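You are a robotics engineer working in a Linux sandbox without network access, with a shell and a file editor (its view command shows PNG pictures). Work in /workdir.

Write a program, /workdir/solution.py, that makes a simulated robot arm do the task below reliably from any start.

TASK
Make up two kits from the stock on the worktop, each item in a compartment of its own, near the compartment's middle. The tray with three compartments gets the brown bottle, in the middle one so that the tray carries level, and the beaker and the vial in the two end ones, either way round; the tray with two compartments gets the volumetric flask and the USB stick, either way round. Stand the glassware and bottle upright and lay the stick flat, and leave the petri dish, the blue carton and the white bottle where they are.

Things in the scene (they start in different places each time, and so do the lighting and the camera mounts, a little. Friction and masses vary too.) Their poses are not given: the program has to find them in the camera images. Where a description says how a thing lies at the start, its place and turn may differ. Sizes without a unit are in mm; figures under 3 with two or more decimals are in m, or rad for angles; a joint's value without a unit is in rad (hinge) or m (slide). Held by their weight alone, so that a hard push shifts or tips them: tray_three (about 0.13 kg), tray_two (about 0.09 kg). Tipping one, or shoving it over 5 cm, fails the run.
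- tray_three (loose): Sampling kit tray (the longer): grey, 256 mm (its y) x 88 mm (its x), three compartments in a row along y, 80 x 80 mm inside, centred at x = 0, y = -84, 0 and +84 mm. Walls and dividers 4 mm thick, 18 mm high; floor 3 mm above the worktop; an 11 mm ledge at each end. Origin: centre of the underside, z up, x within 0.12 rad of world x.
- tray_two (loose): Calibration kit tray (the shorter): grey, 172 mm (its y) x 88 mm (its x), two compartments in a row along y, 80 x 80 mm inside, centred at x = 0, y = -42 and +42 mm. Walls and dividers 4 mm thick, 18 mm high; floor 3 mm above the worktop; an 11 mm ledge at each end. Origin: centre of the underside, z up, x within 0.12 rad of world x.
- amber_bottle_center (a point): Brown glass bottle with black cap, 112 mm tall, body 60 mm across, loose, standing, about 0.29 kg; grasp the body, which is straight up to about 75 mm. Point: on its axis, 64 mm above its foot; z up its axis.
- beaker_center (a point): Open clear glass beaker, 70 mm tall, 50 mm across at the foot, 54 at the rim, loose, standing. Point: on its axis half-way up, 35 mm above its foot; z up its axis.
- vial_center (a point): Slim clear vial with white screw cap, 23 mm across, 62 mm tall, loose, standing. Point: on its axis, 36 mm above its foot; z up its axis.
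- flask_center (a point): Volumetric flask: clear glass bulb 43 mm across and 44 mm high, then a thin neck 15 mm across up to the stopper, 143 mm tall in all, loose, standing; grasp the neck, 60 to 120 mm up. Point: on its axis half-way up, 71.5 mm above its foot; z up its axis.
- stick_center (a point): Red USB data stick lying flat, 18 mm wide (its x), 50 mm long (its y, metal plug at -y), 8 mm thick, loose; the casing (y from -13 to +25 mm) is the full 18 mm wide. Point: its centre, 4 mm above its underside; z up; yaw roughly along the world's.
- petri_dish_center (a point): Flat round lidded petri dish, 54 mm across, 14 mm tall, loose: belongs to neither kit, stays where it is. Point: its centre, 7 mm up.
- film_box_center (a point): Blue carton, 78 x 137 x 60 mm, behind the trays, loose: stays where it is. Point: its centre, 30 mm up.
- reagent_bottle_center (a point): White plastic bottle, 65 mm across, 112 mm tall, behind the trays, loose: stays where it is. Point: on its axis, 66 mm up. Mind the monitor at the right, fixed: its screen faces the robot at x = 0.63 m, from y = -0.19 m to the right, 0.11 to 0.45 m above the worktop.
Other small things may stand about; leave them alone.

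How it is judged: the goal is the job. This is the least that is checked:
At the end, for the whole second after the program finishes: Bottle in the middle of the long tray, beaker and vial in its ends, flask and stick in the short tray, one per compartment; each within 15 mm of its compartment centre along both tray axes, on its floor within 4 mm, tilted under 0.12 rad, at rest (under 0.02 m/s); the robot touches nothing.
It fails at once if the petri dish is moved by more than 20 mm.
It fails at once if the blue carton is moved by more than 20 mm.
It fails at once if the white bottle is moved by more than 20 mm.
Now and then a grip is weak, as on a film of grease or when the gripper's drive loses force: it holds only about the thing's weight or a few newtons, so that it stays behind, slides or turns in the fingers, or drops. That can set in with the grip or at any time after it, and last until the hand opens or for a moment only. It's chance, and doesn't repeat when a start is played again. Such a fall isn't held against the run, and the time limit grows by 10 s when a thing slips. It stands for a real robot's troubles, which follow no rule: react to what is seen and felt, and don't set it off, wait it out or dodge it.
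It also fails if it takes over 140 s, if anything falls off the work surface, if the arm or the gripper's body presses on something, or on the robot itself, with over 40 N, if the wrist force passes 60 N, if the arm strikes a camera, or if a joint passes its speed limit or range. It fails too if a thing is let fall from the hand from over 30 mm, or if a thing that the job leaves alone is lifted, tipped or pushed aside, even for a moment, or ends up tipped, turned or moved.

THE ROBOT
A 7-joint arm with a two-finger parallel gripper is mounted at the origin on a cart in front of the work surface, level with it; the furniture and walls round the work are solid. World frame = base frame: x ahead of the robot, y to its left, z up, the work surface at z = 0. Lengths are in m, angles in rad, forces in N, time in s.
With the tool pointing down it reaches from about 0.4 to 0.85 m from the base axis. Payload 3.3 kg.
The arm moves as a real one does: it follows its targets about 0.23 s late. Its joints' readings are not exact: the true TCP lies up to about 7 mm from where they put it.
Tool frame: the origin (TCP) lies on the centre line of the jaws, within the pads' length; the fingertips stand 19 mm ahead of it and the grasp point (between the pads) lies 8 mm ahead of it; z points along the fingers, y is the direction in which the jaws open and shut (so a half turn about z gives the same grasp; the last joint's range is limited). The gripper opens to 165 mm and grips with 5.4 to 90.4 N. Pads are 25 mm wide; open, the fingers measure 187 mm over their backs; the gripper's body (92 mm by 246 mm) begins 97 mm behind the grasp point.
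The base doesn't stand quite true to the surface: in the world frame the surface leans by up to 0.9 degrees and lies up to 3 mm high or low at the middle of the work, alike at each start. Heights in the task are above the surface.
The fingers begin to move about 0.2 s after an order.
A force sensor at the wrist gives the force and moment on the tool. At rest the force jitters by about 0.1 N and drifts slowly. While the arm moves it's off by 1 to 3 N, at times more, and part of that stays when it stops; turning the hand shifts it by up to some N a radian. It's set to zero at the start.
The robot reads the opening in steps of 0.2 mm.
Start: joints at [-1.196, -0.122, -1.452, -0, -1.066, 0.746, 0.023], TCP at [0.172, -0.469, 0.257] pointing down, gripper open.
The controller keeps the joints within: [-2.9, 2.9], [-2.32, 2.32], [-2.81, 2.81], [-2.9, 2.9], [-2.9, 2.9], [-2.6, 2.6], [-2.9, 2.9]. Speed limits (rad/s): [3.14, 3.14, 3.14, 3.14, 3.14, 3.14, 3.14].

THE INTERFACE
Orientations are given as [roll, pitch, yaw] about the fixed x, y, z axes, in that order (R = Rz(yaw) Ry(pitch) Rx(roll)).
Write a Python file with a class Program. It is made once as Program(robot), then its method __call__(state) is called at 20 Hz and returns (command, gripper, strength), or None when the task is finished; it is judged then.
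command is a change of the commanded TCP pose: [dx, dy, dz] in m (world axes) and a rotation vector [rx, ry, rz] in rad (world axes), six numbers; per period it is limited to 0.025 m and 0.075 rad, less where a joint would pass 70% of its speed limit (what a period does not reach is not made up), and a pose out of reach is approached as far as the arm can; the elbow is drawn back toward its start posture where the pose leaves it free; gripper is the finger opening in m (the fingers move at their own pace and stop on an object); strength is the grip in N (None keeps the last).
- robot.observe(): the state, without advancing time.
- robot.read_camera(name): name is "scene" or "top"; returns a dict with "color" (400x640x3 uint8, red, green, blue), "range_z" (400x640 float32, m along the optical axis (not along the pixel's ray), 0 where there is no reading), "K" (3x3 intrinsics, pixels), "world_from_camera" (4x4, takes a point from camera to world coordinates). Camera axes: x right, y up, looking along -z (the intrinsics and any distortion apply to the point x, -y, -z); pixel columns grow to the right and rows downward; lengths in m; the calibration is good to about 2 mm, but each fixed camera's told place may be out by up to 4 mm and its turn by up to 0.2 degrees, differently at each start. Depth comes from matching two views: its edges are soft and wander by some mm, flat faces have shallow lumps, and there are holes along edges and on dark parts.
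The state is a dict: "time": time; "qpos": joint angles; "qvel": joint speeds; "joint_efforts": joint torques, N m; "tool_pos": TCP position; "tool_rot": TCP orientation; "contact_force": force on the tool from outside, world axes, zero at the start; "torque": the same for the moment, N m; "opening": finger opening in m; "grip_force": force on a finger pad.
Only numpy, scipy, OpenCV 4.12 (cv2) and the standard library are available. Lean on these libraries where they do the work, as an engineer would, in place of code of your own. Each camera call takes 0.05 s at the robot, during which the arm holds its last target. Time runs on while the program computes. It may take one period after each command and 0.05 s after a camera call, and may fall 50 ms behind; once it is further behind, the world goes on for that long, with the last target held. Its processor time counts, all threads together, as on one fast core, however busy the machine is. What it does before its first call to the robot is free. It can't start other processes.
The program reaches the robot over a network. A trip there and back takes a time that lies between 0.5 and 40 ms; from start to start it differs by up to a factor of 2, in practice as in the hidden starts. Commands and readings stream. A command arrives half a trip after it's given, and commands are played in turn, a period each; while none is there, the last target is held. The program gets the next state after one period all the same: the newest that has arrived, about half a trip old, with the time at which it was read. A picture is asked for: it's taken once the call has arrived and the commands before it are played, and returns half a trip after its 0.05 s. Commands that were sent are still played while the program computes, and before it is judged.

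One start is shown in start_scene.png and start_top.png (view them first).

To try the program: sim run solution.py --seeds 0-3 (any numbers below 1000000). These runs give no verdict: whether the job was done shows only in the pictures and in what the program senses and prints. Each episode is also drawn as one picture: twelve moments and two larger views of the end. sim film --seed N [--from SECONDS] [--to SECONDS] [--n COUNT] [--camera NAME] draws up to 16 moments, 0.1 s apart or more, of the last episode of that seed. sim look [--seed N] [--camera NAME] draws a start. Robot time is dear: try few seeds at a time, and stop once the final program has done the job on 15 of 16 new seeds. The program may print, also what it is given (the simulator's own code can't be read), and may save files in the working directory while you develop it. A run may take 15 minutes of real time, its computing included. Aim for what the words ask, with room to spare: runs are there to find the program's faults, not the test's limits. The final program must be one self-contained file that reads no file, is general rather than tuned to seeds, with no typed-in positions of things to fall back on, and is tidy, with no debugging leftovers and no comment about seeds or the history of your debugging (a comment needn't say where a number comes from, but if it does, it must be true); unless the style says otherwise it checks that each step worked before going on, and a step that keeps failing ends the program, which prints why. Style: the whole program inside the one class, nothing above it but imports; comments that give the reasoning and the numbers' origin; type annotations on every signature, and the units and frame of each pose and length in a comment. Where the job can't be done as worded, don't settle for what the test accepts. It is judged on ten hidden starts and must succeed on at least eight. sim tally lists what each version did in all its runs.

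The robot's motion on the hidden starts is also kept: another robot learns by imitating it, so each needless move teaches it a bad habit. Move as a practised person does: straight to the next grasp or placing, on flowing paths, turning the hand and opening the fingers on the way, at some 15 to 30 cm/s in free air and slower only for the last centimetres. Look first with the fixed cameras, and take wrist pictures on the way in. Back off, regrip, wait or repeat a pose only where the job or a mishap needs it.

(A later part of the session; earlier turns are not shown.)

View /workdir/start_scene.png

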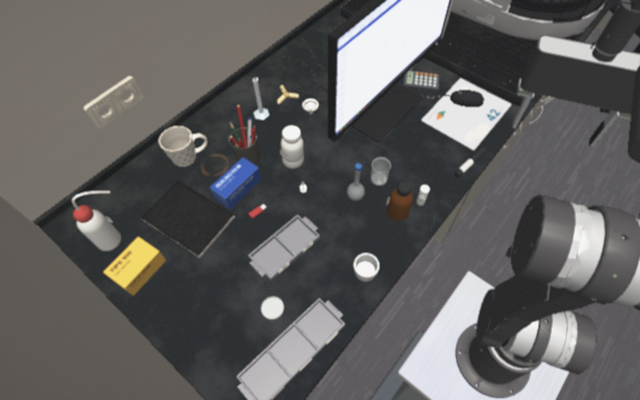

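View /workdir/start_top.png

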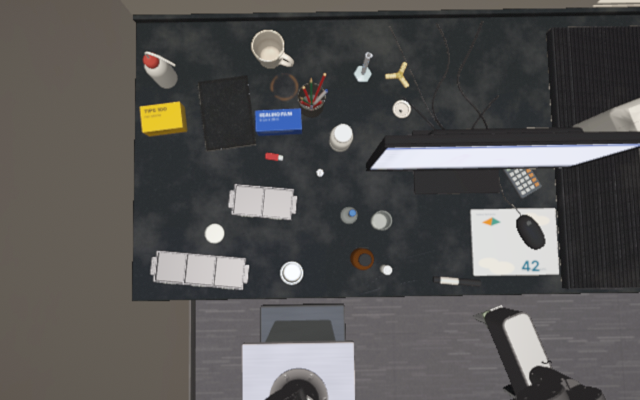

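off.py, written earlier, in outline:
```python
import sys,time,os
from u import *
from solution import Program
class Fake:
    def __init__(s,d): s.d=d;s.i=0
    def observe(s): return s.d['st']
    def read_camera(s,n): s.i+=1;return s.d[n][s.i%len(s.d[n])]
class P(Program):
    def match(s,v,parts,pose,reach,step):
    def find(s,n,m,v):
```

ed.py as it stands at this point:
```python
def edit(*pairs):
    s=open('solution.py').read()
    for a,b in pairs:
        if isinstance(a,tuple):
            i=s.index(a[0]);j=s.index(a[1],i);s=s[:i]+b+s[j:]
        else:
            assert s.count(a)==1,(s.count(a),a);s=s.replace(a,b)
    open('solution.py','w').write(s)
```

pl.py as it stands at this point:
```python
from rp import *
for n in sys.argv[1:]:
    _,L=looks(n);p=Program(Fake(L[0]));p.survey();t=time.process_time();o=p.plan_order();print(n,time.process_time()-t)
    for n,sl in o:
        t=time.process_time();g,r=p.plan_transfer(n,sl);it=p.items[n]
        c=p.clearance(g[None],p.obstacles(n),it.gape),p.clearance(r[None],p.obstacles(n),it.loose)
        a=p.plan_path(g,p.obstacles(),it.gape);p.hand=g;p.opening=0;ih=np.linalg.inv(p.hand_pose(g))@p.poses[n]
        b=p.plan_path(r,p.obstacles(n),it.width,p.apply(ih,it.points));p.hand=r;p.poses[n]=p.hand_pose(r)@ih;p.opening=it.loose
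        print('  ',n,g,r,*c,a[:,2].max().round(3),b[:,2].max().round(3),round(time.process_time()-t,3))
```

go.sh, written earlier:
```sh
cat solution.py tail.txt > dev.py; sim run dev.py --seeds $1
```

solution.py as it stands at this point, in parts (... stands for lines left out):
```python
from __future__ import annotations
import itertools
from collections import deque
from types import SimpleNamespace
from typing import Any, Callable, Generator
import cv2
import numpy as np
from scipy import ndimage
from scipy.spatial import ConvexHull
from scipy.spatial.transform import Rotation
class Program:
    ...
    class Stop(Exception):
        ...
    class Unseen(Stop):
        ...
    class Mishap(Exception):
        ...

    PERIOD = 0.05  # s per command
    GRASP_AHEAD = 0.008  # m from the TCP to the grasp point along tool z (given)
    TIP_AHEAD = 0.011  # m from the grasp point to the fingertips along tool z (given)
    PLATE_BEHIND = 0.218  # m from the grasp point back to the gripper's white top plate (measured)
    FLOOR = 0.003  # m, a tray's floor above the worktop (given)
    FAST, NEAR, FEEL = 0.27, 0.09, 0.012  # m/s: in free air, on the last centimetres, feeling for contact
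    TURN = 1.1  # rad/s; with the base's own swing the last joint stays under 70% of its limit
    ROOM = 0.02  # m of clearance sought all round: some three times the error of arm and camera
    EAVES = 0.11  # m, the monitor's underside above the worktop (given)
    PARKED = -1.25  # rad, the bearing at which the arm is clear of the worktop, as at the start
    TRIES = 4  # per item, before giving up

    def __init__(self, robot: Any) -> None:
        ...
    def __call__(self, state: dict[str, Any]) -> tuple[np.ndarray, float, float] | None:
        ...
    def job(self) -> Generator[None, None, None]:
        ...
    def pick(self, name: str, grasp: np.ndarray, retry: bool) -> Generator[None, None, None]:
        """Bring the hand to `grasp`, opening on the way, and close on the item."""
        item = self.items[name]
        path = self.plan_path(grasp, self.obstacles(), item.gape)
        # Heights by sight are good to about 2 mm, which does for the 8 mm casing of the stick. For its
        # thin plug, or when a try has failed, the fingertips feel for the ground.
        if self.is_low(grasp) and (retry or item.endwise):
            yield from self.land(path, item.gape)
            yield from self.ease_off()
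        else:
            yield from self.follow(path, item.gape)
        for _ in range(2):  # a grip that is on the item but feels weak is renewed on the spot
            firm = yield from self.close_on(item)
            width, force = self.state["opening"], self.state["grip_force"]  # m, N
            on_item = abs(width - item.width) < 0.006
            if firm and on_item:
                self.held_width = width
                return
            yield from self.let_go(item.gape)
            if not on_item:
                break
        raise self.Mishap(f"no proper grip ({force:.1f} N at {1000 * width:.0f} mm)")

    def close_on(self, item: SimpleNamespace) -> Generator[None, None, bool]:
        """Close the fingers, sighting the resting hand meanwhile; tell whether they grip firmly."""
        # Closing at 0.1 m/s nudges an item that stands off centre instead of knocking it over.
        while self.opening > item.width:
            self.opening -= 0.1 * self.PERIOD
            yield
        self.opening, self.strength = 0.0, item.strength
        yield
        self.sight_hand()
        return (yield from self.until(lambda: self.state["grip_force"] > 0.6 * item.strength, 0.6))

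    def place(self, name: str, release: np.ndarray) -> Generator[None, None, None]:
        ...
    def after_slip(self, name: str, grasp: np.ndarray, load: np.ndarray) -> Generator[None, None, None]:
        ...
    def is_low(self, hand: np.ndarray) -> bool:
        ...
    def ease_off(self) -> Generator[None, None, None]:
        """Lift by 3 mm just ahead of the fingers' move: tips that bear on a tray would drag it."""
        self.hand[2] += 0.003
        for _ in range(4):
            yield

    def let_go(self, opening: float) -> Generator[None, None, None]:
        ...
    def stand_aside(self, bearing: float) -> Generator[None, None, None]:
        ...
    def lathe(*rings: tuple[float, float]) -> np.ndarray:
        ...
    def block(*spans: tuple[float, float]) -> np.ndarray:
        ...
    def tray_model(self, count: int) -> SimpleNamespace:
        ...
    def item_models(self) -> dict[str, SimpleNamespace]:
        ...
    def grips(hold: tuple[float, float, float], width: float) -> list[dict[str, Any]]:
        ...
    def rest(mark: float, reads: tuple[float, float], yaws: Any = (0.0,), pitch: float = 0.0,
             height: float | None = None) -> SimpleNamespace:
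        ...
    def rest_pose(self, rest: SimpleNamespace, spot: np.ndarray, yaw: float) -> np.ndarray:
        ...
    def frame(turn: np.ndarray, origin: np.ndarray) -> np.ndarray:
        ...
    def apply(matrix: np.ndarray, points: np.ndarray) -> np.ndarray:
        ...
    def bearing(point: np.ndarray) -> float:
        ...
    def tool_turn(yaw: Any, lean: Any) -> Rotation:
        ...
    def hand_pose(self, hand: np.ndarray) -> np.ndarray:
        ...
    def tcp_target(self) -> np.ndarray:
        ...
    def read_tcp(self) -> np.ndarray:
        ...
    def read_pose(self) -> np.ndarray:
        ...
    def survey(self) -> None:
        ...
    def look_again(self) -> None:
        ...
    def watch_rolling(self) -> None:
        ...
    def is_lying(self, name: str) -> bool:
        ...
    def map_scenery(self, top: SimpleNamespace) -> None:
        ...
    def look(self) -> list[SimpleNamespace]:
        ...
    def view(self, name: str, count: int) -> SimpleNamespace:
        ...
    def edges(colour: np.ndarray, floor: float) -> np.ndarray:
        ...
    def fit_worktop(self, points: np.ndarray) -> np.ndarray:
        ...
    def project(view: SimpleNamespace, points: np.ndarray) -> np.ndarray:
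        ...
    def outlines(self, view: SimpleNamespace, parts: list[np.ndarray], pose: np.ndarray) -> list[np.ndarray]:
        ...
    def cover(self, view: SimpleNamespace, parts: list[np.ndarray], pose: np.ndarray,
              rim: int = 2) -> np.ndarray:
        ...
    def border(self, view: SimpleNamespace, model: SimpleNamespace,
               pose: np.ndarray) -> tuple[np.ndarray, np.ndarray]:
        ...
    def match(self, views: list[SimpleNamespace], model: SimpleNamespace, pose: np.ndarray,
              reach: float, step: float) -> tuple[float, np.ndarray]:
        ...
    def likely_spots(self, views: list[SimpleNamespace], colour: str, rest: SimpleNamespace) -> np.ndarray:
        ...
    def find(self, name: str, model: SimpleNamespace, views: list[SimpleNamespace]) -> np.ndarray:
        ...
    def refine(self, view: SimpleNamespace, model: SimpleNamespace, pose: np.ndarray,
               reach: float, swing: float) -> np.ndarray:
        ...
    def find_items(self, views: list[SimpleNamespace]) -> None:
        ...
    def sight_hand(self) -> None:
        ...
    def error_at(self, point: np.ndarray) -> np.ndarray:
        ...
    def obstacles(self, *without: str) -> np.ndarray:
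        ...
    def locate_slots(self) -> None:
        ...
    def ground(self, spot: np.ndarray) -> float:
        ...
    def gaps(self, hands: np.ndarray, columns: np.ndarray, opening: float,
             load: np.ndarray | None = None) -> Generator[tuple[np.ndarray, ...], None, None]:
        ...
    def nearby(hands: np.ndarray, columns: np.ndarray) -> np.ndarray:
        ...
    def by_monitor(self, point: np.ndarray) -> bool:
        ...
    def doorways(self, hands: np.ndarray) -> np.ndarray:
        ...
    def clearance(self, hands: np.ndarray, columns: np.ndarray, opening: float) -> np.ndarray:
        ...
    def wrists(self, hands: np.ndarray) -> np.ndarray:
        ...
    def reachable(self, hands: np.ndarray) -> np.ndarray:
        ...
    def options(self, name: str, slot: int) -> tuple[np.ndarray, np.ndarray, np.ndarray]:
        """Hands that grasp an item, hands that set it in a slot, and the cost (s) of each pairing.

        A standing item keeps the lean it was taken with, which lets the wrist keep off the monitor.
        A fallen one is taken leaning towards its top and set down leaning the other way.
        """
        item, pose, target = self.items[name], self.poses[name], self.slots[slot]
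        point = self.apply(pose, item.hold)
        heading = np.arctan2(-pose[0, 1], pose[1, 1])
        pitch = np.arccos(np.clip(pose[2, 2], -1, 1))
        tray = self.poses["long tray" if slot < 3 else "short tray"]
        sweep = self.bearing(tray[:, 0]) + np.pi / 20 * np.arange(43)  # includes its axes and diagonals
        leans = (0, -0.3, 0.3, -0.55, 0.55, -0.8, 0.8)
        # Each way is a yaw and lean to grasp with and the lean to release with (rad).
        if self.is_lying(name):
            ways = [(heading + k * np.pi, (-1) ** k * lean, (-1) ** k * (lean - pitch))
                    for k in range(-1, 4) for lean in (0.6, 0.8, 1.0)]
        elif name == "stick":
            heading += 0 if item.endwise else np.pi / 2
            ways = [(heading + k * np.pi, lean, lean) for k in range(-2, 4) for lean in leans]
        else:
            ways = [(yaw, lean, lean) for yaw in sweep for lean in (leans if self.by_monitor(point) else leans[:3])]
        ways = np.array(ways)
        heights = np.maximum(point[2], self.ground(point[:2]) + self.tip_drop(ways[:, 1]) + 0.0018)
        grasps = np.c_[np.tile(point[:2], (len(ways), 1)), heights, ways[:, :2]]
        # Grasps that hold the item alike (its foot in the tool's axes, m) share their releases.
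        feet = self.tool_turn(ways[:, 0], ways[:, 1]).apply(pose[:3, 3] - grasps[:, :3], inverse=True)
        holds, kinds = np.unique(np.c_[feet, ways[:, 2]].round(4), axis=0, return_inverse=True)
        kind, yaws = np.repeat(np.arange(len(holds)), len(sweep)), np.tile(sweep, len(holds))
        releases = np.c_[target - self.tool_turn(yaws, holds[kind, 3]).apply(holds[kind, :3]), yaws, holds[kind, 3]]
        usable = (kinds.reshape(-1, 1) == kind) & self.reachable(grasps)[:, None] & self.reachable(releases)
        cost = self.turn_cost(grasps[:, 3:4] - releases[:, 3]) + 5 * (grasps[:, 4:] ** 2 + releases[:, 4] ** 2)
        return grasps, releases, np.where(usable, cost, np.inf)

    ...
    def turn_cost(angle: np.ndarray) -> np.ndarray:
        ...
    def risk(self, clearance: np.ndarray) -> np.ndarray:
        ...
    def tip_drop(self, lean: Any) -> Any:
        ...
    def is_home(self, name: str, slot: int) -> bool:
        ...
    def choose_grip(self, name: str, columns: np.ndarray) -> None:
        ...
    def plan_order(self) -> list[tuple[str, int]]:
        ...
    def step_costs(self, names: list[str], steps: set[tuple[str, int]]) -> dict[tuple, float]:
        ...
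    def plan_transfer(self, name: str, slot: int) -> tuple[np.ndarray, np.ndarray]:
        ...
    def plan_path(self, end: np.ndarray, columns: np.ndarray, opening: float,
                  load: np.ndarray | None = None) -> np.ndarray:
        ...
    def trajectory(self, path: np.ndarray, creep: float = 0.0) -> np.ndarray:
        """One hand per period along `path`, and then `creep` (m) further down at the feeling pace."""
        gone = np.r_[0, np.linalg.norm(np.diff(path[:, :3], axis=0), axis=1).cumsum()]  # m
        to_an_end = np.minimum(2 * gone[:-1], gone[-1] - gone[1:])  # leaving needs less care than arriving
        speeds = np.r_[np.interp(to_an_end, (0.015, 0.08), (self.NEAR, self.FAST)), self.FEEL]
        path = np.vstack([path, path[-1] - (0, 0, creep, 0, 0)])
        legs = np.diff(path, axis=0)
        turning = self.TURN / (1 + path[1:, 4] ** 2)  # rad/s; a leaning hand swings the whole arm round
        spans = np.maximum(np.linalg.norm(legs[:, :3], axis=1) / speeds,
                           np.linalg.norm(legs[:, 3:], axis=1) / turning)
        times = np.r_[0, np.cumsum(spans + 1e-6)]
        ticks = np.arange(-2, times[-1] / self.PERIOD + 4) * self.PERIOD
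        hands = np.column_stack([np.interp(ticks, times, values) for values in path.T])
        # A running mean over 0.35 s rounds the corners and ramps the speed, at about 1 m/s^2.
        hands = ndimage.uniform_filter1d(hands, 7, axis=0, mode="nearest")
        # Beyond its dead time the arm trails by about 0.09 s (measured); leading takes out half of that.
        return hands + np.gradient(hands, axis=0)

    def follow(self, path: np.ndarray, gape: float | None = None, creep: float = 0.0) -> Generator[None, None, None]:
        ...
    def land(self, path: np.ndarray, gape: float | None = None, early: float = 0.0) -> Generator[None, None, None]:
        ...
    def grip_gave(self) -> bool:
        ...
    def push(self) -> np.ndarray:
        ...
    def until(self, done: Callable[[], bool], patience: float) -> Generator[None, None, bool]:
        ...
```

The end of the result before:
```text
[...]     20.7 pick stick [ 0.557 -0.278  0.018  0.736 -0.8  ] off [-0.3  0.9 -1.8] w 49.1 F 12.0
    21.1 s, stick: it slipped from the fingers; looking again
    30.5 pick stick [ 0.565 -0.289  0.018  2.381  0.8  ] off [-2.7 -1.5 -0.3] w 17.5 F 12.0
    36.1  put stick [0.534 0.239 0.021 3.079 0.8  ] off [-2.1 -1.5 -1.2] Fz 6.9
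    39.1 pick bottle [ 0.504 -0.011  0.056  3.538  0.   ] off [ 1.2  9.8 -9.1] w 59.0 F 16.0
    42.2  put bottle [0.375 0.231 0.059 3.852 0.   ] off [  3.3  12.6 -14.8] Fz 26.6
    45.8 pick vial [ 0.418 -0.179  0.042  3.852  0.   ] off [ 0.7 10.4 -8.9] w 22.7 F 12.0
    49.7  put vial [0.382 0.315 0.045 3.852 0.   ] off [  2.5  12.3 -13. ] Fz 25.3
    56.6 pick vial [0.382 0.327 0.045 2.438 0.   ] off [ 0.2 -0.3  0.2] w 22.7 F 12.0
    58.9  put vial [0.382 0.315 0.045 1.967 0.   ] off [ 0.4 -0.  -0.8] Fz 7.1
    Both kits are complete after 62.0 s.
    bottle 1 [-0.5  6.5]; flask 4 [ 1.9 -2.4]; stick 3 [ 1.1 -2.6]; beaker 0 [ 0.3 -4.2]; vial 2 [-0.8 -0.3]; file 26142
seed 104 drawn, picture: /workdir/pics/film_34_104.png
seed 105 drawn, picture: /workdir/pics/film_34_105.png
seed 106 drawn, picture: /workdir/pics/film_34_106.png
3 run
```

```bash
cd /workdir; python3 - <<'E'
from off import *
p=Program(None)
log,_=pickle.load(open('data/r26142.pkl','rb'))
for st,h,s,o,w in log[::3]:
    if 35.9<st['time']<38.4 or abs(st['qvel']).max()>1.5: print(round(st['time'],2),h.round(3),np.hypot(*p.wrists(h[None])[0,:2]).round(3),st['qpos'].round(2),st['qvel'].round(1))
E
```

```text
36.02 [0.534 0.239 0.023 3.079 0.8  ] 0.376 [ 0.98 -0.28 -2.4  -1.   -0.71  0.14  1.67] [ 0. -0.  0.  0. -0. -0. -0.]
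36.23 [0.534 0.239 0.029 3.079 0.8  ] 0.376 [ 0.98 -0.29 -2.39 -1.   -0.71  0.14  1.67] [ 0. -0.  0.  0. -0. -0. -0.]
36.38 [0.534 0.237 0.045 3.082 0.796] 0.375 [ 0.98 -0.29 -2.39 -0.99 -0.72  0.14  1.66] [ 0.  -0.1  0.   0.1 -0.1 -0.  -0.1]
36.53 [0.532 0.224 0.067 3.106 0.753] 0.369 [ 0.98 -0.31 -2.38 -0.97 -0.73  0.14  1.63] [-0.  -0.2  0.1  0.2 -0.1 -0.  -0.4]
36.68 [0.529 0.197 0.089 3.155 0.667] 0.363 [ 0.97 -0.35 -2.36 -0.91 -0.76  0.12  1.52] [-0.3 -0.4  0.2  0.7 -0.3 -0.2 -1.1]
36.83 [0.525 0.165 0.112 3.215 0.563] 0.366 [ 0.9  -0.42 -2.32 -0.77 -0.81  0.1   1.31] [-0.7 -0.4  0.4  1.1 -0.4 -0.2 -1.8]
36.98 [0.521 0.132 0.134 3.276 0.457] 0.38 [ 0.78 -0.47 -2.25 -0.58 -0.87  0.07  1.01] [-0.9 -0.2  0.5  1.3 -0.4 -0.1 -2.1]
37.13 [0.517 0.096 0.148 3.342 0.342] 0.405 [ 0.62 -0.48 -2.16 -0.38 -0.93  0.08  0.69] [-1.1  0.   0.7  1.3 -0.4  0.2 -2.1]
37.28 [0.512 0.057 0.151 3.413 0.218] 0.439 [ 0.45 -0.46 -2.06 -0.2  -0.98  0.14  0.39] [-1.1  0.3  0.7  1.  -0.3  0.5 -1.9]
37.43 [0.507 0.018 0.148 3.485 0.091] 0.477 [ 0.29 -0.4  -1.95 -0.08 -1.02  0.23  0.12] [-1.   0.5  0.7  0.6 -0.2  0.7 -1.6]
37.58 [ 0.505 -0.006  0.133  3.528  0.016] 0.499 [ 0.17 -0.31 -1.84 -0.02 -1.04  0.33 -0.08] [-0.7  0.6  0.7  0.2 -0.1  0.7 -1.2]
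37.73 [ 0.504 -0.012  0.108  3.54  -0.003] 0.505 [ 0.1  -0.22 -1.76 -0.01 -1.05  0.41 -0.23] [-0.4  0.5  0.4  0.  -0.   0.4 -0.7]
37.88 [ 0.504 -0.011  0.086  3.538  0.   ] 0.504 [ 0.06 -0.16 -1.73 -0.01 -1.05  0.44 -0.3 ] [-0.1  0.3 -0.  -0.   0.1  0.1 -0.3]
38.03 [ 0.504 -0.011  0.07   3.538  0.   ] 0.504 [ 0.05 -0.13 -1.74 -0.01 -1.03  0.44 -0.33] [-0.   0.1 -0.2 -0.   0.1 -0.1 -0.1]
38.18 [ 0.504 -0.011  0.06   3.538  0.   ] 0.504 [ 0.05 -0.11 -1.77 -0.01 -1.01  0.42 -0.33] [-0.   0.1 -0.2 -0.   0.1 -0.1 -0. ]
38.33 [ 0.504 -0.011  0.056  3.538  0.   ] 0.504 [ 0.04 -0.1  -1.79 -0.01 -1.    0.41 -0.33] [-0.   0.1 -0.1 -0.   0.1 -0.1 -0. ]
```

```bash
cd /workdir; python3 - <<'E'
from ed import edit
edit((("        turning = self.TURN /","        times = np.r_"),'''        x, y, _ = self.wrists(path).T
        twists = np.abs(legs[:, 3] - np.diff(np.arctan2(y, x)))  # rad of the last joint
        spans = np.maximum(np.linalg.norm(legs[:, :3], axis=1) / speeds,
                           np.maximum(np.linalg.norm(legs[:, 3:], axis=1), twists) / self.TURN)
        spans[:-1] *= 1 + np.abs(path[1:-1, 4])  # with a leaning hand the joints move more for the same step
'''),
("    TURN = 1.1  # rad/s; with the base's own swing the last joint stays under 70% of its limit","    TURN = 1.2  # rad/s for the hand and the last joint, short of where commands are cut (1.5, 2.2)"),
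("                self.held_width = width\n                return\n","""                self.held_width = width
                if np.linalg.norm(self.state["tool_pos"] - self.sent[:3, 3]) > 0.005:
                    # The controller has cut some step short: go on from where the arm really is.
                    self.sent, self.hand[:3] = self.read_tcp(), self.read_pose()[:3, 3] + self.error
                return
"""),
(("        # Each way is a yaw and lean","        ways = np.array(ways)"),'''        # Each way is a yaw and lean to hold the item with, a lean to release with, and a skew (rad).
        if self.is_lying(name):
            ways = [(heading + k * np.pi, (-1) ** k * lean, (-1) ** k * (lean - pitch), 0)
                    for k in range(-1, 4) for lean in (0.6, 0.8, 1.0)]
        elif item.endwise:  # at the steepest lean too little of the pad is on the plug
            ways = [(heading + k * np.pi, lean, lean, 0) for k in range(-1, 4) for lean in leans[:5]]
        elif name == "stick":  # jaws that come skew, if open wide, turn it square as they close
            skews = (0, -0.22, 0.22, -0.44, 0.44) if item.gape > 0.04 else (0,)
            ways = [(heading + (k + 0.5) * np.pi, lean, lean, skew)
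                    for k in range(-2, 4) for lean in leans for skew in skews]
        else:
            leans = leans if self.by_monitor(point) else leans[:3]
            ways = [(yaw, lean, lean, 0) for yaw in sweep for lean in leans]
'''),
("heights, ways[:, :2]]","heights, ways[:, 0] + ways[:, 3], ways[:, 1]]"),
("+ 5 * (grasps[:, 4:] ** 2 + releases[:, 4] ** 2)\n","+ 5 * (grasps[:, 4:] ** 2 + releases[:, 4] ** 2)\n        cost += 12 * ways[:, 3:] ** 2\n"),
("self.hand[2] += 0.003","self.hand[2] += 0.0025"),("Lift by 3 mm","Lift by 2.5 mm"),
)
E
for s in 4 98 103; do python3 syn.py $s $((s+1)); done; python3 pl.py 26142; sh go.sh 106 | grep -v sight
```

```text
4 stick [ 0.675 -0.149  0.018  5.233 -0.8  ] gaps -0.0004 0.0015 False
98 STOP stick there is no room for the hand to move the stick [ 0.681  -0.1517] [ 0.9915 -0.1301] [0.5254 0.1236 0.051  0.8891 0.    ]
103 STOP stick there is no room for the hand to move the stick [ 0.6681 -0.1191] [ 0.8889 -0.4582] [0.5913 0.0194 0.045  3.1899 0.    ]
26142 0.51001947
   beaker [ 0.471  -0.3635  0.048   1.81    0.    ] [0.3692 0.1477 0.051  1.81   0.    ] [0.02] [0.02] 0.247 0.135 0.013
   stick [ 0.5545 -0.2748  0.016   2.7471  0.3   ] [0.5391 0.3227 0.019  3.0791 0.3   ] [0.0057] [0.012] 0.182 0.184 0.088
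   flask [ 0.504  -0.112   0.095   3.0791  0.    ] [0.5379 0.2386 0.098  3.0791 0.    ] [0.02] [0.02] 0.18 0.232 0.015
   bottle [ 0.5035 -0.011   0.056   3.5378  0.    ] [0.3755 0.2315 0.059  3.852  0.    ] [0.02] [0.02] 0.182 0.154 0.015
   vial [ 0.4175 -0.1785  0.042   3.852   0.    ] [0.3818 0.3153 0.045  3.852  0.    ] [0.02] [0.016] 0.151 0.182 0.012
seed 106: ran (45.37 s, 2.03 s of it while the program computed)
  peaks (forces smoothed over 0.04 s; joint_speed as a share of its limit): {'wrist_N': 8.44, 'joint_speed': 0.31}
  printed:
    4.7 pick beaker [ 0.471 -0.364  0.048  1.81   0.   ] off [ 0.1 -0.3  0.2] w 52.3 F 12.0
    8.5  put beaker [0.369 0.148 0.051 1.81  0.   ] off [ 0.8 -0.6 -0.2] Fz 8.6
    12.8 pick stick [ 0.555 -0.275  0.016  2.747  0.3  ] off [ 0.3 -0.3  0.4] w 19.2 F 10.0
    19.4  put stick [0.539 0.323 0.019 3.079 0.3  ] off [-0.4 -1.1  0.6] Fz 8.1
    23.2 pick flask [ 0.504 -0.112  0.095  3.079  0.   ] off [ 0.1  0.  -0. ] w 14.7 F 12.0
    26.7  put flask [0.538 0.239 0.098 3.079 0.   ] off [ 0.6 -0.4  0.5] Fz 6.2
    29.6 pick bottle [ 0.504 -0.011  0.056  3.538  0.   ] off [ 0.1 -0.1 -0.1] w 59.0 F 16.0
    32.9  put bottle [0.375 0.231 0.059 3.852 0.   ] off [ 0.4  0.1 -1.3] Fz 4.7
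    36.3 pick vial [ 0.418 -0.179  0.042  3.852  0.   ] off [ 0.1 -0.1  0.1] w 22.7 F 12.0
    40.3  put vial [0.382 0.315 0.045 3.852 0.   ] off [0.4 0.  0.5] Fz 7.1
    Both kits are complete after 43.5 s.
    bottle 1 [1. 1.]; flask 3 [ 3.1 -2.6]; stick 4 [ 4. -4.]; beaker 0 [ 0.3 -4.2]; vial 2 [1.2 2.7]; file 26142
seed 106 drawn, picture: /workdir/pics/film_35_106.png
1 run
```

```bash
cd /workdir; sed -i 's/> 0.6 \* item.strength, 0.6/> 0.9 * item.strength, 0.6/' solution.py; sed -n 232,640p solution.py
```

```text
                 self.block((-25, 25), (-half - 11, half + 11), (15, 18))]
        walls = [(x, y, 18) for x in (-42, 42) for y in range(2 - half, half, 12)]
        walls += [(x, y, 18) for x in range(-30, 31, 12) for y in range(2 - half, half, 84)]
        slots = [(0, 0.084 * (k - (count - 1) / 2), self.FLOOR) for k in range(count)]
        rest = self.rest(0.018, (-0.01, 0.03), np.linspace(-0.15, 0.15, 7))
        return SimpleNamespace(parts=parts, points=np.array(walls) / 1000, slots=np.array(slots),
                               colour="grey", plain=True, rests=[rest])

    def item_models(self) -> dict[str, SimpleNamespace]:
        """The five items, the most distinctive first so that they can't be taken for later ones.

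        Main sizes are given; shoulders, bulb, caps and stopper were fitted to the pictures. Standing
        items are held above their middle, so that they hang upright. `strength` (N) carries several
        times the weight, yet lets an item that meets the floor early slide in the pads.
        """
        around = np.linspace(-np.pi, np.pi, 32, endpoint=False)
        flat = np.pi / 2
        # Just before the screen the gripper's long body has no room to take the stick across. Taken
        # by its ends, it fits a compartment only diagonally, with room for the fingers to open by 5 mm.
        by_its_ends = dict(hold=np.r_[0, 0, 0.004], width=0.050, gape=0.074, loose=0.055, endwise=True)
        table = {
            "bottle": ("brown", 16.0, self.grips((0, 0, 0.056), 0.060),
                       [self.lathe((0, 30), (76, 30), (92, 16)), self.lathe((92, 16), (112, 16))],
                       [self.rest(0.06, (0.07, 0.135)),
                        self.rest(0.04, (0.04, 0.085), around, flat, 0.030)]),
            # A fallen flask rests on bulb and stopper, so its neck dips by 12 mm in 113.
            "flask": ("blue", 12.0, self.grips((0, 0, 0.095), 0.015),
                      [self.lathe((0, 14), (8, 22), (21, 24), (34, 19), (44, 8)),
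                       self.lathe((44, 7), (128, 7)), self.lathe((128, 8), (143, 8))],
                      [self.rest(0.135, (0.08, 0.17)),
                       self.rest(0.135, (0.0, 0.05), around, flat + 0.11, 0.009)]),
            "stick": ("red", 12.0, self.grips((0, 0.004, 0.004), 0.018) + [by_its_ends],
                      [self.block((-9, 9), (-13, 25), (0, 8)), self.block((-6, 6), (-25, -13), (2, 6))],
                      [self.rest(0.008, (-0.01, 0.035), around)]),
            "beaker": ("clear", 12.0, self.grips((0, 0, 0.048), 0.053),
                       [self.lathe((0, 25), (70, 27)), self.lathe((2, 24)), self.lathe((70, 27))],
                       [self.rest(0.055, (0.045, 0.085)),
                        self.rest(0.035, (0.035, 0.07), around, flat, 0.026)]),
            "vial": ("white", 12.0, self.grips((0, 0, 0.042), 0.023),
                     [self.lathe((0, 12), (62, 12.5)), self.lathe((52, 12.5), (62, 12.5))],
                     [self.rest(0.058, (0.04, 0.085)),
                      self.rest(0.056, (0.01, 0.04), around, flat, 0.012)]),
        }
        return {name: SimpleNamespace(colour=colour, strength=strength, grips=grips, parts=parts, rests=rests,
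                                      points=np.vstack(parts), plain=False, **grips[0])
                for name, (colour, strength, grips, parts, rests) in table.items()}

    @staticmethod
    def grips(hold: tuple[float, float, float], width: float) -> list[dict[str, Any]]:
        """A roomy and a tight way to grip an item at `hold` (m, model frame), where it is `width` (m) wide.

        `gape` is the opening to approach with and `loose` the one to let go with (m).
        """
        return [dict(hold=np.array(hold), width=width, gape=width + play, loose=width + 0.02, endwise=False)
                for play in (0.03, 0.016)]

    @staticmethod
    def rest(mark: float, reads: tuple[float, float], yaws: Any = (0.0,), pitch: float = 0.0,
             height: float | None = None) -> SimpleNamespace:
        """One way in which a thing can rest: tipped by `pitch`, at any of `yaws` (rad).

        Its telltale colour lies `mark` up its axis (m, model frame), which is then `height` above
        the worktop, and the depth image shows a top within `reads` there (m, work frame).
        """
        return SimpleNamespace(mark=mark, reads=reads, yaws=yaws, pitch=pitch,
                               height=mark if height is None else height)

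    def rest_pose(self, rest: SimpleNamespace, spot: np.ndarray, yaw: float) -> np.ndarray:
        """The pose of a resting thing whose mark is over `spot` (x, y in m, work frame)."""
        turn = Rotation.from_euler("yz", [rest.pitch, yaw]).as_matrix()
        return self.frame(turn, np.r_[spot, self.ground(spot) + rest.height] - rest.mark * turn[:, 2])

    @staticmethod
    def frame(turn: np.ndarray, origin: np.ndarray) -> np.ndarray:
        """A 4x4 transform from a rotation matrix and an origin (m, outer frame)."""
        matrix = np.eye(4)
        matrix[:3, :3], matrix[:3, 3] = turn, origin
        return matrix

    @staticmethod
    def apply(matrix: np.ndarray, points: np.ndarray) -> np.ndarray:
        """Take points (m) through a 4x4 transform."""
        return points @ matrix[:3, :3].T + matrix[:3, 3]

    @staticmethod
    def bearing(point: np.ndarray) -> float:
        """The direction (rad, work frame) in which a point (m, work frame) lies from the base."""
        return float(np.arctan2(point[1], point[0]))

    @staticmethod
    def tool_turn(yaw: Any, lean: Any) -> Rotation:
        """Work-from-tool rotation(s) for a hand's yaw and lean (rad)."""
        return Rotation.from_euler("xyz", np.stack(np.broadcast_arrays(np.pi, lean, yaw), -1))

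    def hand_pose(self, hand: np.ndarray) -> np.ndarray:
        """The tool's axes at the grasp point, as a 4x4 in the work frame."""
        return self.frame(self.tool_turn(hand[3], hand[4]).as_matrix(), hand[:3])

    def tcp_target(self) -> np.ndarray:
        """The TCP pose (4x4, base frame) that brings the real hand to the one asked for."""
        pose = self.hand_pose(self.hand)
        pose[:3, 3] -= self.error + self.GRASP_AHEAD * pose[:3, 2]
        return self.base_from_work @ pose

    def read_tcp(self) -> np.ndarray:
        """The TCP pose (4x4, base frame) that the robot reports."""
        return self.frame(Rotation.from_euler("xyz", self.state["tool_rot"]).as_matrix(), self.state["tool_pos"])

    def read_pose(self) -> np.ndarray:
        """The tool's axes at the grasp point (4x4, work frame) by the joints' readings alone."""
        pose = np.linalg.inv(self.base_from_work) @ self.read_tcp()
        pose[:3, 3] += self.GRASP_AHEAD * pose[:3, 2]
        return pose

    # ------------------------------------------------------------------ seeing

    def survey(self) -> None:
        """The first look: level the cameras, find trays, items and scenery, and sight the hand."""
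        top, scene = views = self.look()
        shifts = []
        for name, tray in self.trays.items():
            pose = self.poses[name] = self.find(name, tray, [top])
            top.taken |= self.cover(top, tray.parts, pose)
            shifts.append(self.match([scene], tray, pose, 0.015, 0.001)[1])
        # Both cameras see the trays, which ties the scene camera to the top camera's frame.
        self.cameras["scene"][:2, 3] -= np.mean(shifts, axis=0)
        top.taken[:] = False
        self.locate_slots()
        self.find_items(views)
        for view in views:
            self.backdrops[view.name] = cv2.inpaint(view.colour.round().astype(np.uint8),
                                                    view.taken.astype(np.uint8), 3, cv2.INPAINT_NS)
        self.sight_hand()
        pose = self.read_pose()
        if not self.sightings:
            self.sightings.append(np.r_[pose[:2, 3], 0, 0, 0])
        self.error = self.error_at(pose[:3, 3])
        self.hand = np.r_[pose[:3, 3] + self.error, np.arctan2(pose[1, 0], pose[0, 0]) % (2 * np.pi), 0.0]
        self.sent = self.read_tcp()
        self.map_scenery(top)

    def look_again(self) -> None:
        """Find everything anew; the trays can have been nudged at most."""
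        views = self.look()
        for name, tray in self.trays.items():
            rough = self.refine(views[0], tray, self.poses[name], 0.04, 0.3)
            self.poses[name] = self.refine(views[0], tray, rough, 0.003, 0.04)
        self.locate_slots()
        # Glass hardly shows on a grey tray, but plainly once the first picture is subtracted (scaled,
        # since the exposure changes). What is left is noise of about one grey level.
        for view in views:
            backdrop = self.backdrops[view.name].astype(np.float32)
            change = view.colour - backdrop * np.median(view.colour[::4, ::4] / np.maximum(backdrop[::4, ::4], 1))
            amount = cv2.morphologyEx(np.abs(change).max(2), cv2.MORPH_CLOSE, np.ones((3, 3), np.uint8))
            view.edges = self.edges(np.dstack([change / 3, 8 * np.clip(amount, 3, 14)]), 5.0)
            view.taken = amount < 8
        self.find_items(views)
        self.sent = self.read_tcp()  # the arm is at rest: drop any step that the controller cut short

    def watch_rolling(self) -> None:
        """Keep looking while an item that lies on its side still moves by over 3 mm between looks."""
        for _ in range(8):
            lying = {name: self.poses[name][:3, 3] for name in self.items if self.is_lying(name)}
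            if lying:
                self.look_again()
            if all(np.linalg.norm(self.poses[name][:3, 3] - foot) < 0.003 for name, foot in lying.items()):
                return

    def is_lying(self, name: str) -> bool:
        """Whether an item has fallen on its side."""
        return bool(self.poses[name][2, 2] < 0.5)

    def map_scenery(self, top: SimpleNamespace) -> None:
        """Make columns, one per 8 mm cell, of whatever else the top camera sees standing about."""
        known = [self.cover(top, model.parts, self.poses[name], 4)
                 for name, model in (self.trays | self.items).items()]
        # The bare worktop shows lumps of about 2 mm rms, so 9 mm is something standing on it.
        points = top.points[(top.heights > 0.009) & top.valid & ~np.any(known, axis=0)]
        x, y, z = points.T
        robot = (y < 0.3) & ((x < 0.2) | (x < 0.33) & (z > 0.15))  # its base, and the arm at its start
        # The monitor's dark rim is all holes and smears in the depth image, so its given edges stand
        # in for it. They are in the base frame, which the hand's sighting ties to the work frame.
        monitor = (x > 0.6) & (y < -0.17) & (z > np.where(x < 0.69, 0.08, 0.15))
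        screen = [(0.63, y, 0.45) for y in np.arange(-0.19, -0.6, -0.01)]
        side = [(x, -0.19, 0.45) for x in (0.64, 0.65, 0.66)]  # it measures some 25 mm thick
        self.monitor = np.vstack([screen, side]) + np.r_[self.error[:2], 0]
        points = points[~robot & ~monitor & (np.hypot(x, y) < 0.95)]
        points = points[np.argsort(-points[:, 2])]
        highest = np.unique(np.round(points[:, :2] / 0.008) @ (1000, 1), return_index=True)[1]
        self.scenery = np.vstack([points[highest], self.monitor])

    def look(self) -> list[SimpleNamespace]:
        """The top and scene views, with masks of the things' telltale colours."""
        views = [self.view("top", 3), self.view("scene", 2)]
        for view in views:
            hue, saturation, value = cv2.split(cv2.cvtColor(view.colour.astype(np.uint8), cv2.COLOR_RGB2HSV))
            # Brightness over the surroundings (45 pixels is wider than a tray) ignores broad glare.
            light = cv2.morphologyEx(value, cv2.MORPH_TOPHAT, np.ones((45, 45), np.uint8))
            vivid = (saturation > 75) & (value > 50)
            view.masks = {
                "brown": vivid & (hue >= 5) & (hue < 20),
                "blue": vivid & (hue > 98) & (hue < 118) & (value > 80),
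                "red": vivid & ((hue < 5) | (hue > 170)) & (value > 80),
                "white": ~vivid & (value > 150),
                "clear": ~vivid & (light > 20),
                "grey": ndimage.minimum_filter(ndimage.maximum_filter(~vivid & (light > 30), 3), 23),
            }
            view.heights = cv2.medianBlur(view.points[..., 2].copy(), 3)  # m, work frame
            view.tops = ndimage.maximum_filter(view.heights, 7)
            view.taken = np.zeros_like(vivid)  # pixels that need no more searching
        return views

    def view(self, name: str, count: int) -> SimpleNamespace:
        """The mean of `count` pictures: colour, a point per pixel (m, work frame) and edge tensors."""
        shots = [self.robot.read_camera(name) for _ in range(count)]
        self.state = self.robot.observe()
        colour = np.mean([shot["color"] for shot in shots], axis=0, dtype=np.float32)
        depths = np.array([shot["range_z"] for shot in shots])
        depth = depths.sum(0) / np.maximum((depths > 0).sum(0), 1)  # m along the optical axis
        lens, valid = shots[0]["K"], depth > 0
        row, col = np.indices(depth.shape)
        rays = np.dstack([(col - lens[0, 2]) / lens[0, 0], (lens[1, 2] - row) / lens[1, 1],
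                          -np.ones(depth.shape)])  # camera frame, per m of depth
        seen = rays * depth[..., None]
        if name not in self.cameras:
            told = shots[0]["world_from_camera"]
            worktop = self.fit_worktop(self.apply(told, seen[valid][::5]))
            self.cameras[name] = np.linalg.inv(worktop) @ told
            if name == "top":
                self.base_from_work = worktop
        points = cv2.transform(seen.astype(np.float32), self.cameras[name][:3])
        points[~valid] = 0
        return SimpleNamespace(name=name, lens=lens, camera=self.cameras[name], colour=colour, rays=rays,
                               points=points, valid=valid, edges=self.edges(colour, 5.0))

    @staticmethod
    def edges(colour: np.ndarray, floor: float) -> np.ndarray:
        """The gradient tensor (xx, xy, yy) of each pixel, relative to the strongest edge nearby.

        Thus faint glass counts as much as white plastic, while the `floor` (grey levels a pixel)
        keeps out noise and the worktop's mottling.
        """
        gx, gy = (cv2.Scharr(colour, cv2.CV_32F, *order, scale=1 / 32) for order in ((1, 0), (0, 1)))
        xx, xy, yy = (cv2.transform(g, np.ones((1, g.shape[2]))) for g in (gx * gx, gx * gy, gy * gy))
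        scale = cv2.dilate(xx + yy, np.ones((5, 5), np.uint8)) + floor ** 2
        return cv2.merge([xx / scale, xy / scale, yy / scale])

    def fit_worktop(self, points: np.ndarray) -> np.ndarray:
        """The worktop's frame (4x4, base frame) among a camera's points (m, base frame)."""
        x, y, z = points.T
        points = points[(x > 0.25) & (np.hypot(x, y) < 0.8) & (np.abs(z) < 0.025)]
        terms = np.c_[points[:, :2], np.ones(len(points))]
        bare = np.ones(len(points), bool)
        for _ in range(6):  # trimming at two sigma sheds the flat things that lie on it
            plane = np.linalg.lstsq(terms[bare], points[bare, 2], rcond=None)[0]
            misfit = points[:, 2] - terms @ plane
            bare = np.abs(misfit) < 2 * misfit[bare].std()
        return self.frame(Rotation.from_rotvec([plane[1], -plane[0], 0]).as_matrix(), np.r_[0, 0, plane[2]])

    @staticmethod
    def project(view: SimpleNamespace, points: np.ndarray) -> np.ndarray:
        """Pixels (column, row) of points (m, work frame)."""
        local = (points - view.camera[:3, 3]) @ view.camera[:3, :3] * (1, -1, -1)
        return (local / local[..., 2:]) @ view.lens[:2].T

    def outlines(self, view: SimpleNamespace, parts: list[np.ndarray], pose: np.ndarray) -> list[np.ndarray]:
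        """The outline of each convex part of a thing, as a polygon in pixels."""
        return [cv2.convexHull(self.project(view, self.apply(pose, part)).astype(np.float32))[:, 0] for part in parts]

    def cover(self, view: SimpleNamespace, parts: list[np.ndarray], pose: np.ndarray,
              rim: int = 2) -> np.ndarray:
        """The mask of the pixels that a thing covers, with `rim` pixels more for its soft edge."""
        mask = np.zeros(view.valid.shape, np.uint8)
        for outline in self.outlines(view, parts, pose):
            cv2.fillConvexPoly(mask, outline.round().astype(np.int32), 1)
        return cv2.dilate(mask, np.ones((2 * rim + 1, 2 * rim + 1), np.uint8)) > 0

    def border(self, view: SimpleNamespace, model: SimpleNamespace,
               pose: np.ndarray) -> tuple[np.ndarray, np.ndarray]:
        """Evenly spaced pixels on the edges that a thing should show, and their directions.

        A `plain` thing, opaque and of one colour, shows no edge where one part crosses another.
        """
        outlines = self.outlines(view, model.parts, pose)
        sides = np.vstack([np.roll(outline, -1, axis=0) - outline for outline in outlines])
        lengths = np.hypot(*sides.T)
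        stations = np.linspace(0, lengths.sum(), 200 if model.plain else 80, endpoint=False)
        side, share = np.divmod(np.interp(stations, np.r_[0, lengths.cumsum()], np.arange(len(sides) + 1)), 1)
        side = side.astype(int)
        pixels = np.vstack(outlines)[side] + share[:, None] * sides[side]
        shown = np.ones(len(pixels), bool)
        for outline in outlines if model.plain else ():
            shown &= [cv2.pointPolygonTest(outline, pixel, True) < 0.3 for pixel in pixels.tolist()]
        return pixels[shown], (sides[side] / lengths[side, None])[shown]

    def match(self, views: list[SimpleNamespace], model: SimpleNamespace, pose: np.ndarray,
              reach: float, step: float) -> tuple[float, np.ndarray]:
        """Slide a shape up to `reach` (m) either way until its silhouette lies best on colour edges.

        Colour edges are sharp where the depth's wander by some mm. Returns the agreement (0 to 1)
        and the shift (x, y in m, work frame).
        """
        ticks = np.arange(-reach, reach + step / 2, step)
        shifts = np.stack(np.meshgrid(ticks, ticks, [0.0]), -1).reshape(-1, 3)
        middle = self.apply(pose, np.vstack(model.parts).mean(0))
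        scores = np.zeros(len(shifts))
        for view in views:
            border, directions = self.border(view, model, pose)
            tx, ty = directions.T
            across = np.c_[ty * ty, -2 * tx * ty, tx * tx]
            moves = self.project(view, middle + shifts) - self.project(view, middle)
            where = (border + moves[:, None]).astype(np.float32)
            edges = cv2.remap(view.edges, where, None, cv2.INTER_LINEAR)
            scores += np.sqrt(np.abs(np.einsum("spk,pk->sp", edges, across))).mean(1) / len(views)
        return float(scores.max()), shifts[scores.argmax(), :2]

    def likely_spots(self, views: list[SimpleNamespace], colour: str, rest: SimpleNamespace) -> np.ndarray:
        """Centres (x, y in m, work frame) of the 30 mm cells in reach that show colour and height."""
        spots = []
        for view in views:
            mask = view.masks[colour] & ~view.taken & (view.tops > rest.reads[0]) & (view.tops < rest.reads[1])
            rays, eye = view.rays[mask] @ view.camera[:3, :3].T, view.camera[:3, 3]
            spots.append(eye[:2] + rays[:, :2] * (rest.height - eye[2]) / rays[:, 2:])
        cells, counts = np.unique(np.round(np.vstack(spots) / 0.03), axis=0, return_counts=True)
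        cells = 0.03 * cells[counts >= 4]
        return cells[(cells[:, 0] > 0.2) & (np.hypot(*cells.T) < 0.8) & (np.abs(cells[:, 1]) < 0.5)]

    def find(self, name: str, model: SimpleNamespace, views: list[SimpleNamespace]) -> np.ndarray:
        """The pose of a thing: the silhouette that fits best wherever its colour and height show."""
        best, found = 0.35, None  # true fits were seen to score 0.47 or more
        for rest in model.rests:
            for spot, yaw in itertools.product(self.likely_spots(views, model.colour, rest), rest.yaws):
                score, shift = self.match(views, model, self.rest_pose(rest, spot, yaw), 0.02, 0.002)
                if score > best:
                    best, found = score, self.rest_pose(rest, spot + shift, yaw)
                    swing = np.ptp(rest.yaws[:2])  # rad, the step between the yaws tried
            if best > 0.45:  # plainly standing: no need to look for it lying down
                break
        if found is None:
            raise self.Unseen(f"the {name} is nowhere to be seen")
        # The last word goes to the top camera alone, since it also sights the hand.
        return self.refine(views[0], model, found, 0.003, swing)

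    def refine(self, view: SimpleNamespace, model: SimpleNamespace, pose: np.ndarray,
               reach: float, swing: float) -> np.ndarray:
        """The best fitting pose within `reach` (m) of `pose` and `swing` (rad) about the vertical."""
        middle, fits = self.apply(pose, model.points.mean(0)), []
        for angle in np.unique(np.linspace(-swing, swing, 17)):
            turn = Rotation.from_euler("z", angle).as_matrix()
            turned = self.frame(turn, middle - turn @ middle) @ pose
            score, shift = self.match([view], model, turned, reach, max(0.0005, reach / 14))
            turned[:2, 3] += shift
            fits.append((score, turned))
        return max(fits, key=lambda fit: fit[0])[1]

    def find_items(self, views: list[SimpleNamespace]) -> None:
        """Update the poses of all five items."""
        for name, item in self.items.items():
            self.poses[name] = self.find(name, item, views)
            for view in views:
                view.taken |= self.cover(view, item.parts, self.poses[name])

    def sight_hand(self) -> None:
        """Note how far the top camera sees the resting hand from where the joints put it.

        This takes out the errors of the joints and of the camera's mount together. The mark is the
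        gripper's white top plate, which the pictures show as 52.5 x 240 mm with 11 mm corners.
        """
        top = self.view("top", 1)
        pose = self.read_pose()
        pose[:3, 3] -= self.PLATE_BEHIND * pose[:3, 2]
        plate = [(self.block((-15.25, 15.25), (-109, 109), (0, 0))[:, None] + self.lathe((0, 11))).reshape(-1, 3)]
        rise = (top.points - pose[:3, 3]) @ pose[:3, 2] / pose[2, 2]  # m above the plate as read
        white = ndimage.minimum_filter(top.colour[..., 1] > 150, 5)
        white &= self.cover(top, plate, pose, 4) & (np.abs(rise) < 0.025)
        if white.sum() < 150:  # the arm hides too much of it
            return
        pose[2, 3] += np.median(rise[white])
        # Only the plate's own edges count, not those of the wrist in front of it.
        top.edges *= (ndimage.maximum_filter(white, 13) & ~ndimage.maximum_filter(rise > 0.04, 7))[..., None]
        score, shift = self.match([top], SimpleNamespace(parts=plate, plain=False), pose, 0.016, 0.0007)
        if score > 0.15:
            self.sightings.append(np.r_[pose[:2, 3], shift, np.median(rise[white])])

    def error_at(self, point: np.ndarray) -> np.ndarray:
        """Seen minus read (m, work frame) to expect at a point: near sightings count the most.

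        The error changes by a few mm per m across the worktop; the slopes were fitted to sightings.
        """
        sightings = np.array(self.sightings)
        away = point[:2] - sightings[:, :2]
        expected = sightings[:, 2:] + away @ ((-0.003, -0.004, 0), (0.005, -0.004, 0))
        return np.average(expected, axis=0, weights=(np.sum(away ** 2, axis=1) + 0.15 ** 2) ** -2)

    # ------------------------------------------------------------------ planning

    def obstacles(self, *without: str) -> np.ndarray:
        """The columns of the scenery, the trays and all items but the named ones."""
        return np.vstack([self.scenery] + [self.apply(self.poses[name], model.points)
                                           for name, model in (self.trays | self.items).items()
                                           if name not in without])

    def locate_slots(self) -> None:
        """Work out the compartments' places from the trays' poses."""
        self.slots = np.vstack([self.apply(self.poses[name], tray.slots) for name, tray in self.trays.items()])

    def ground(self, spot: np.ndarray) -> float:
        """The height (m, work frame) of tray floor or worktop at `spot` (x, y in m, work frame)."""
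        return self.FLOOR if np.any(np.abs(self.slots[:, :2] - spot).max(1) < 0.042) else 0.0
```

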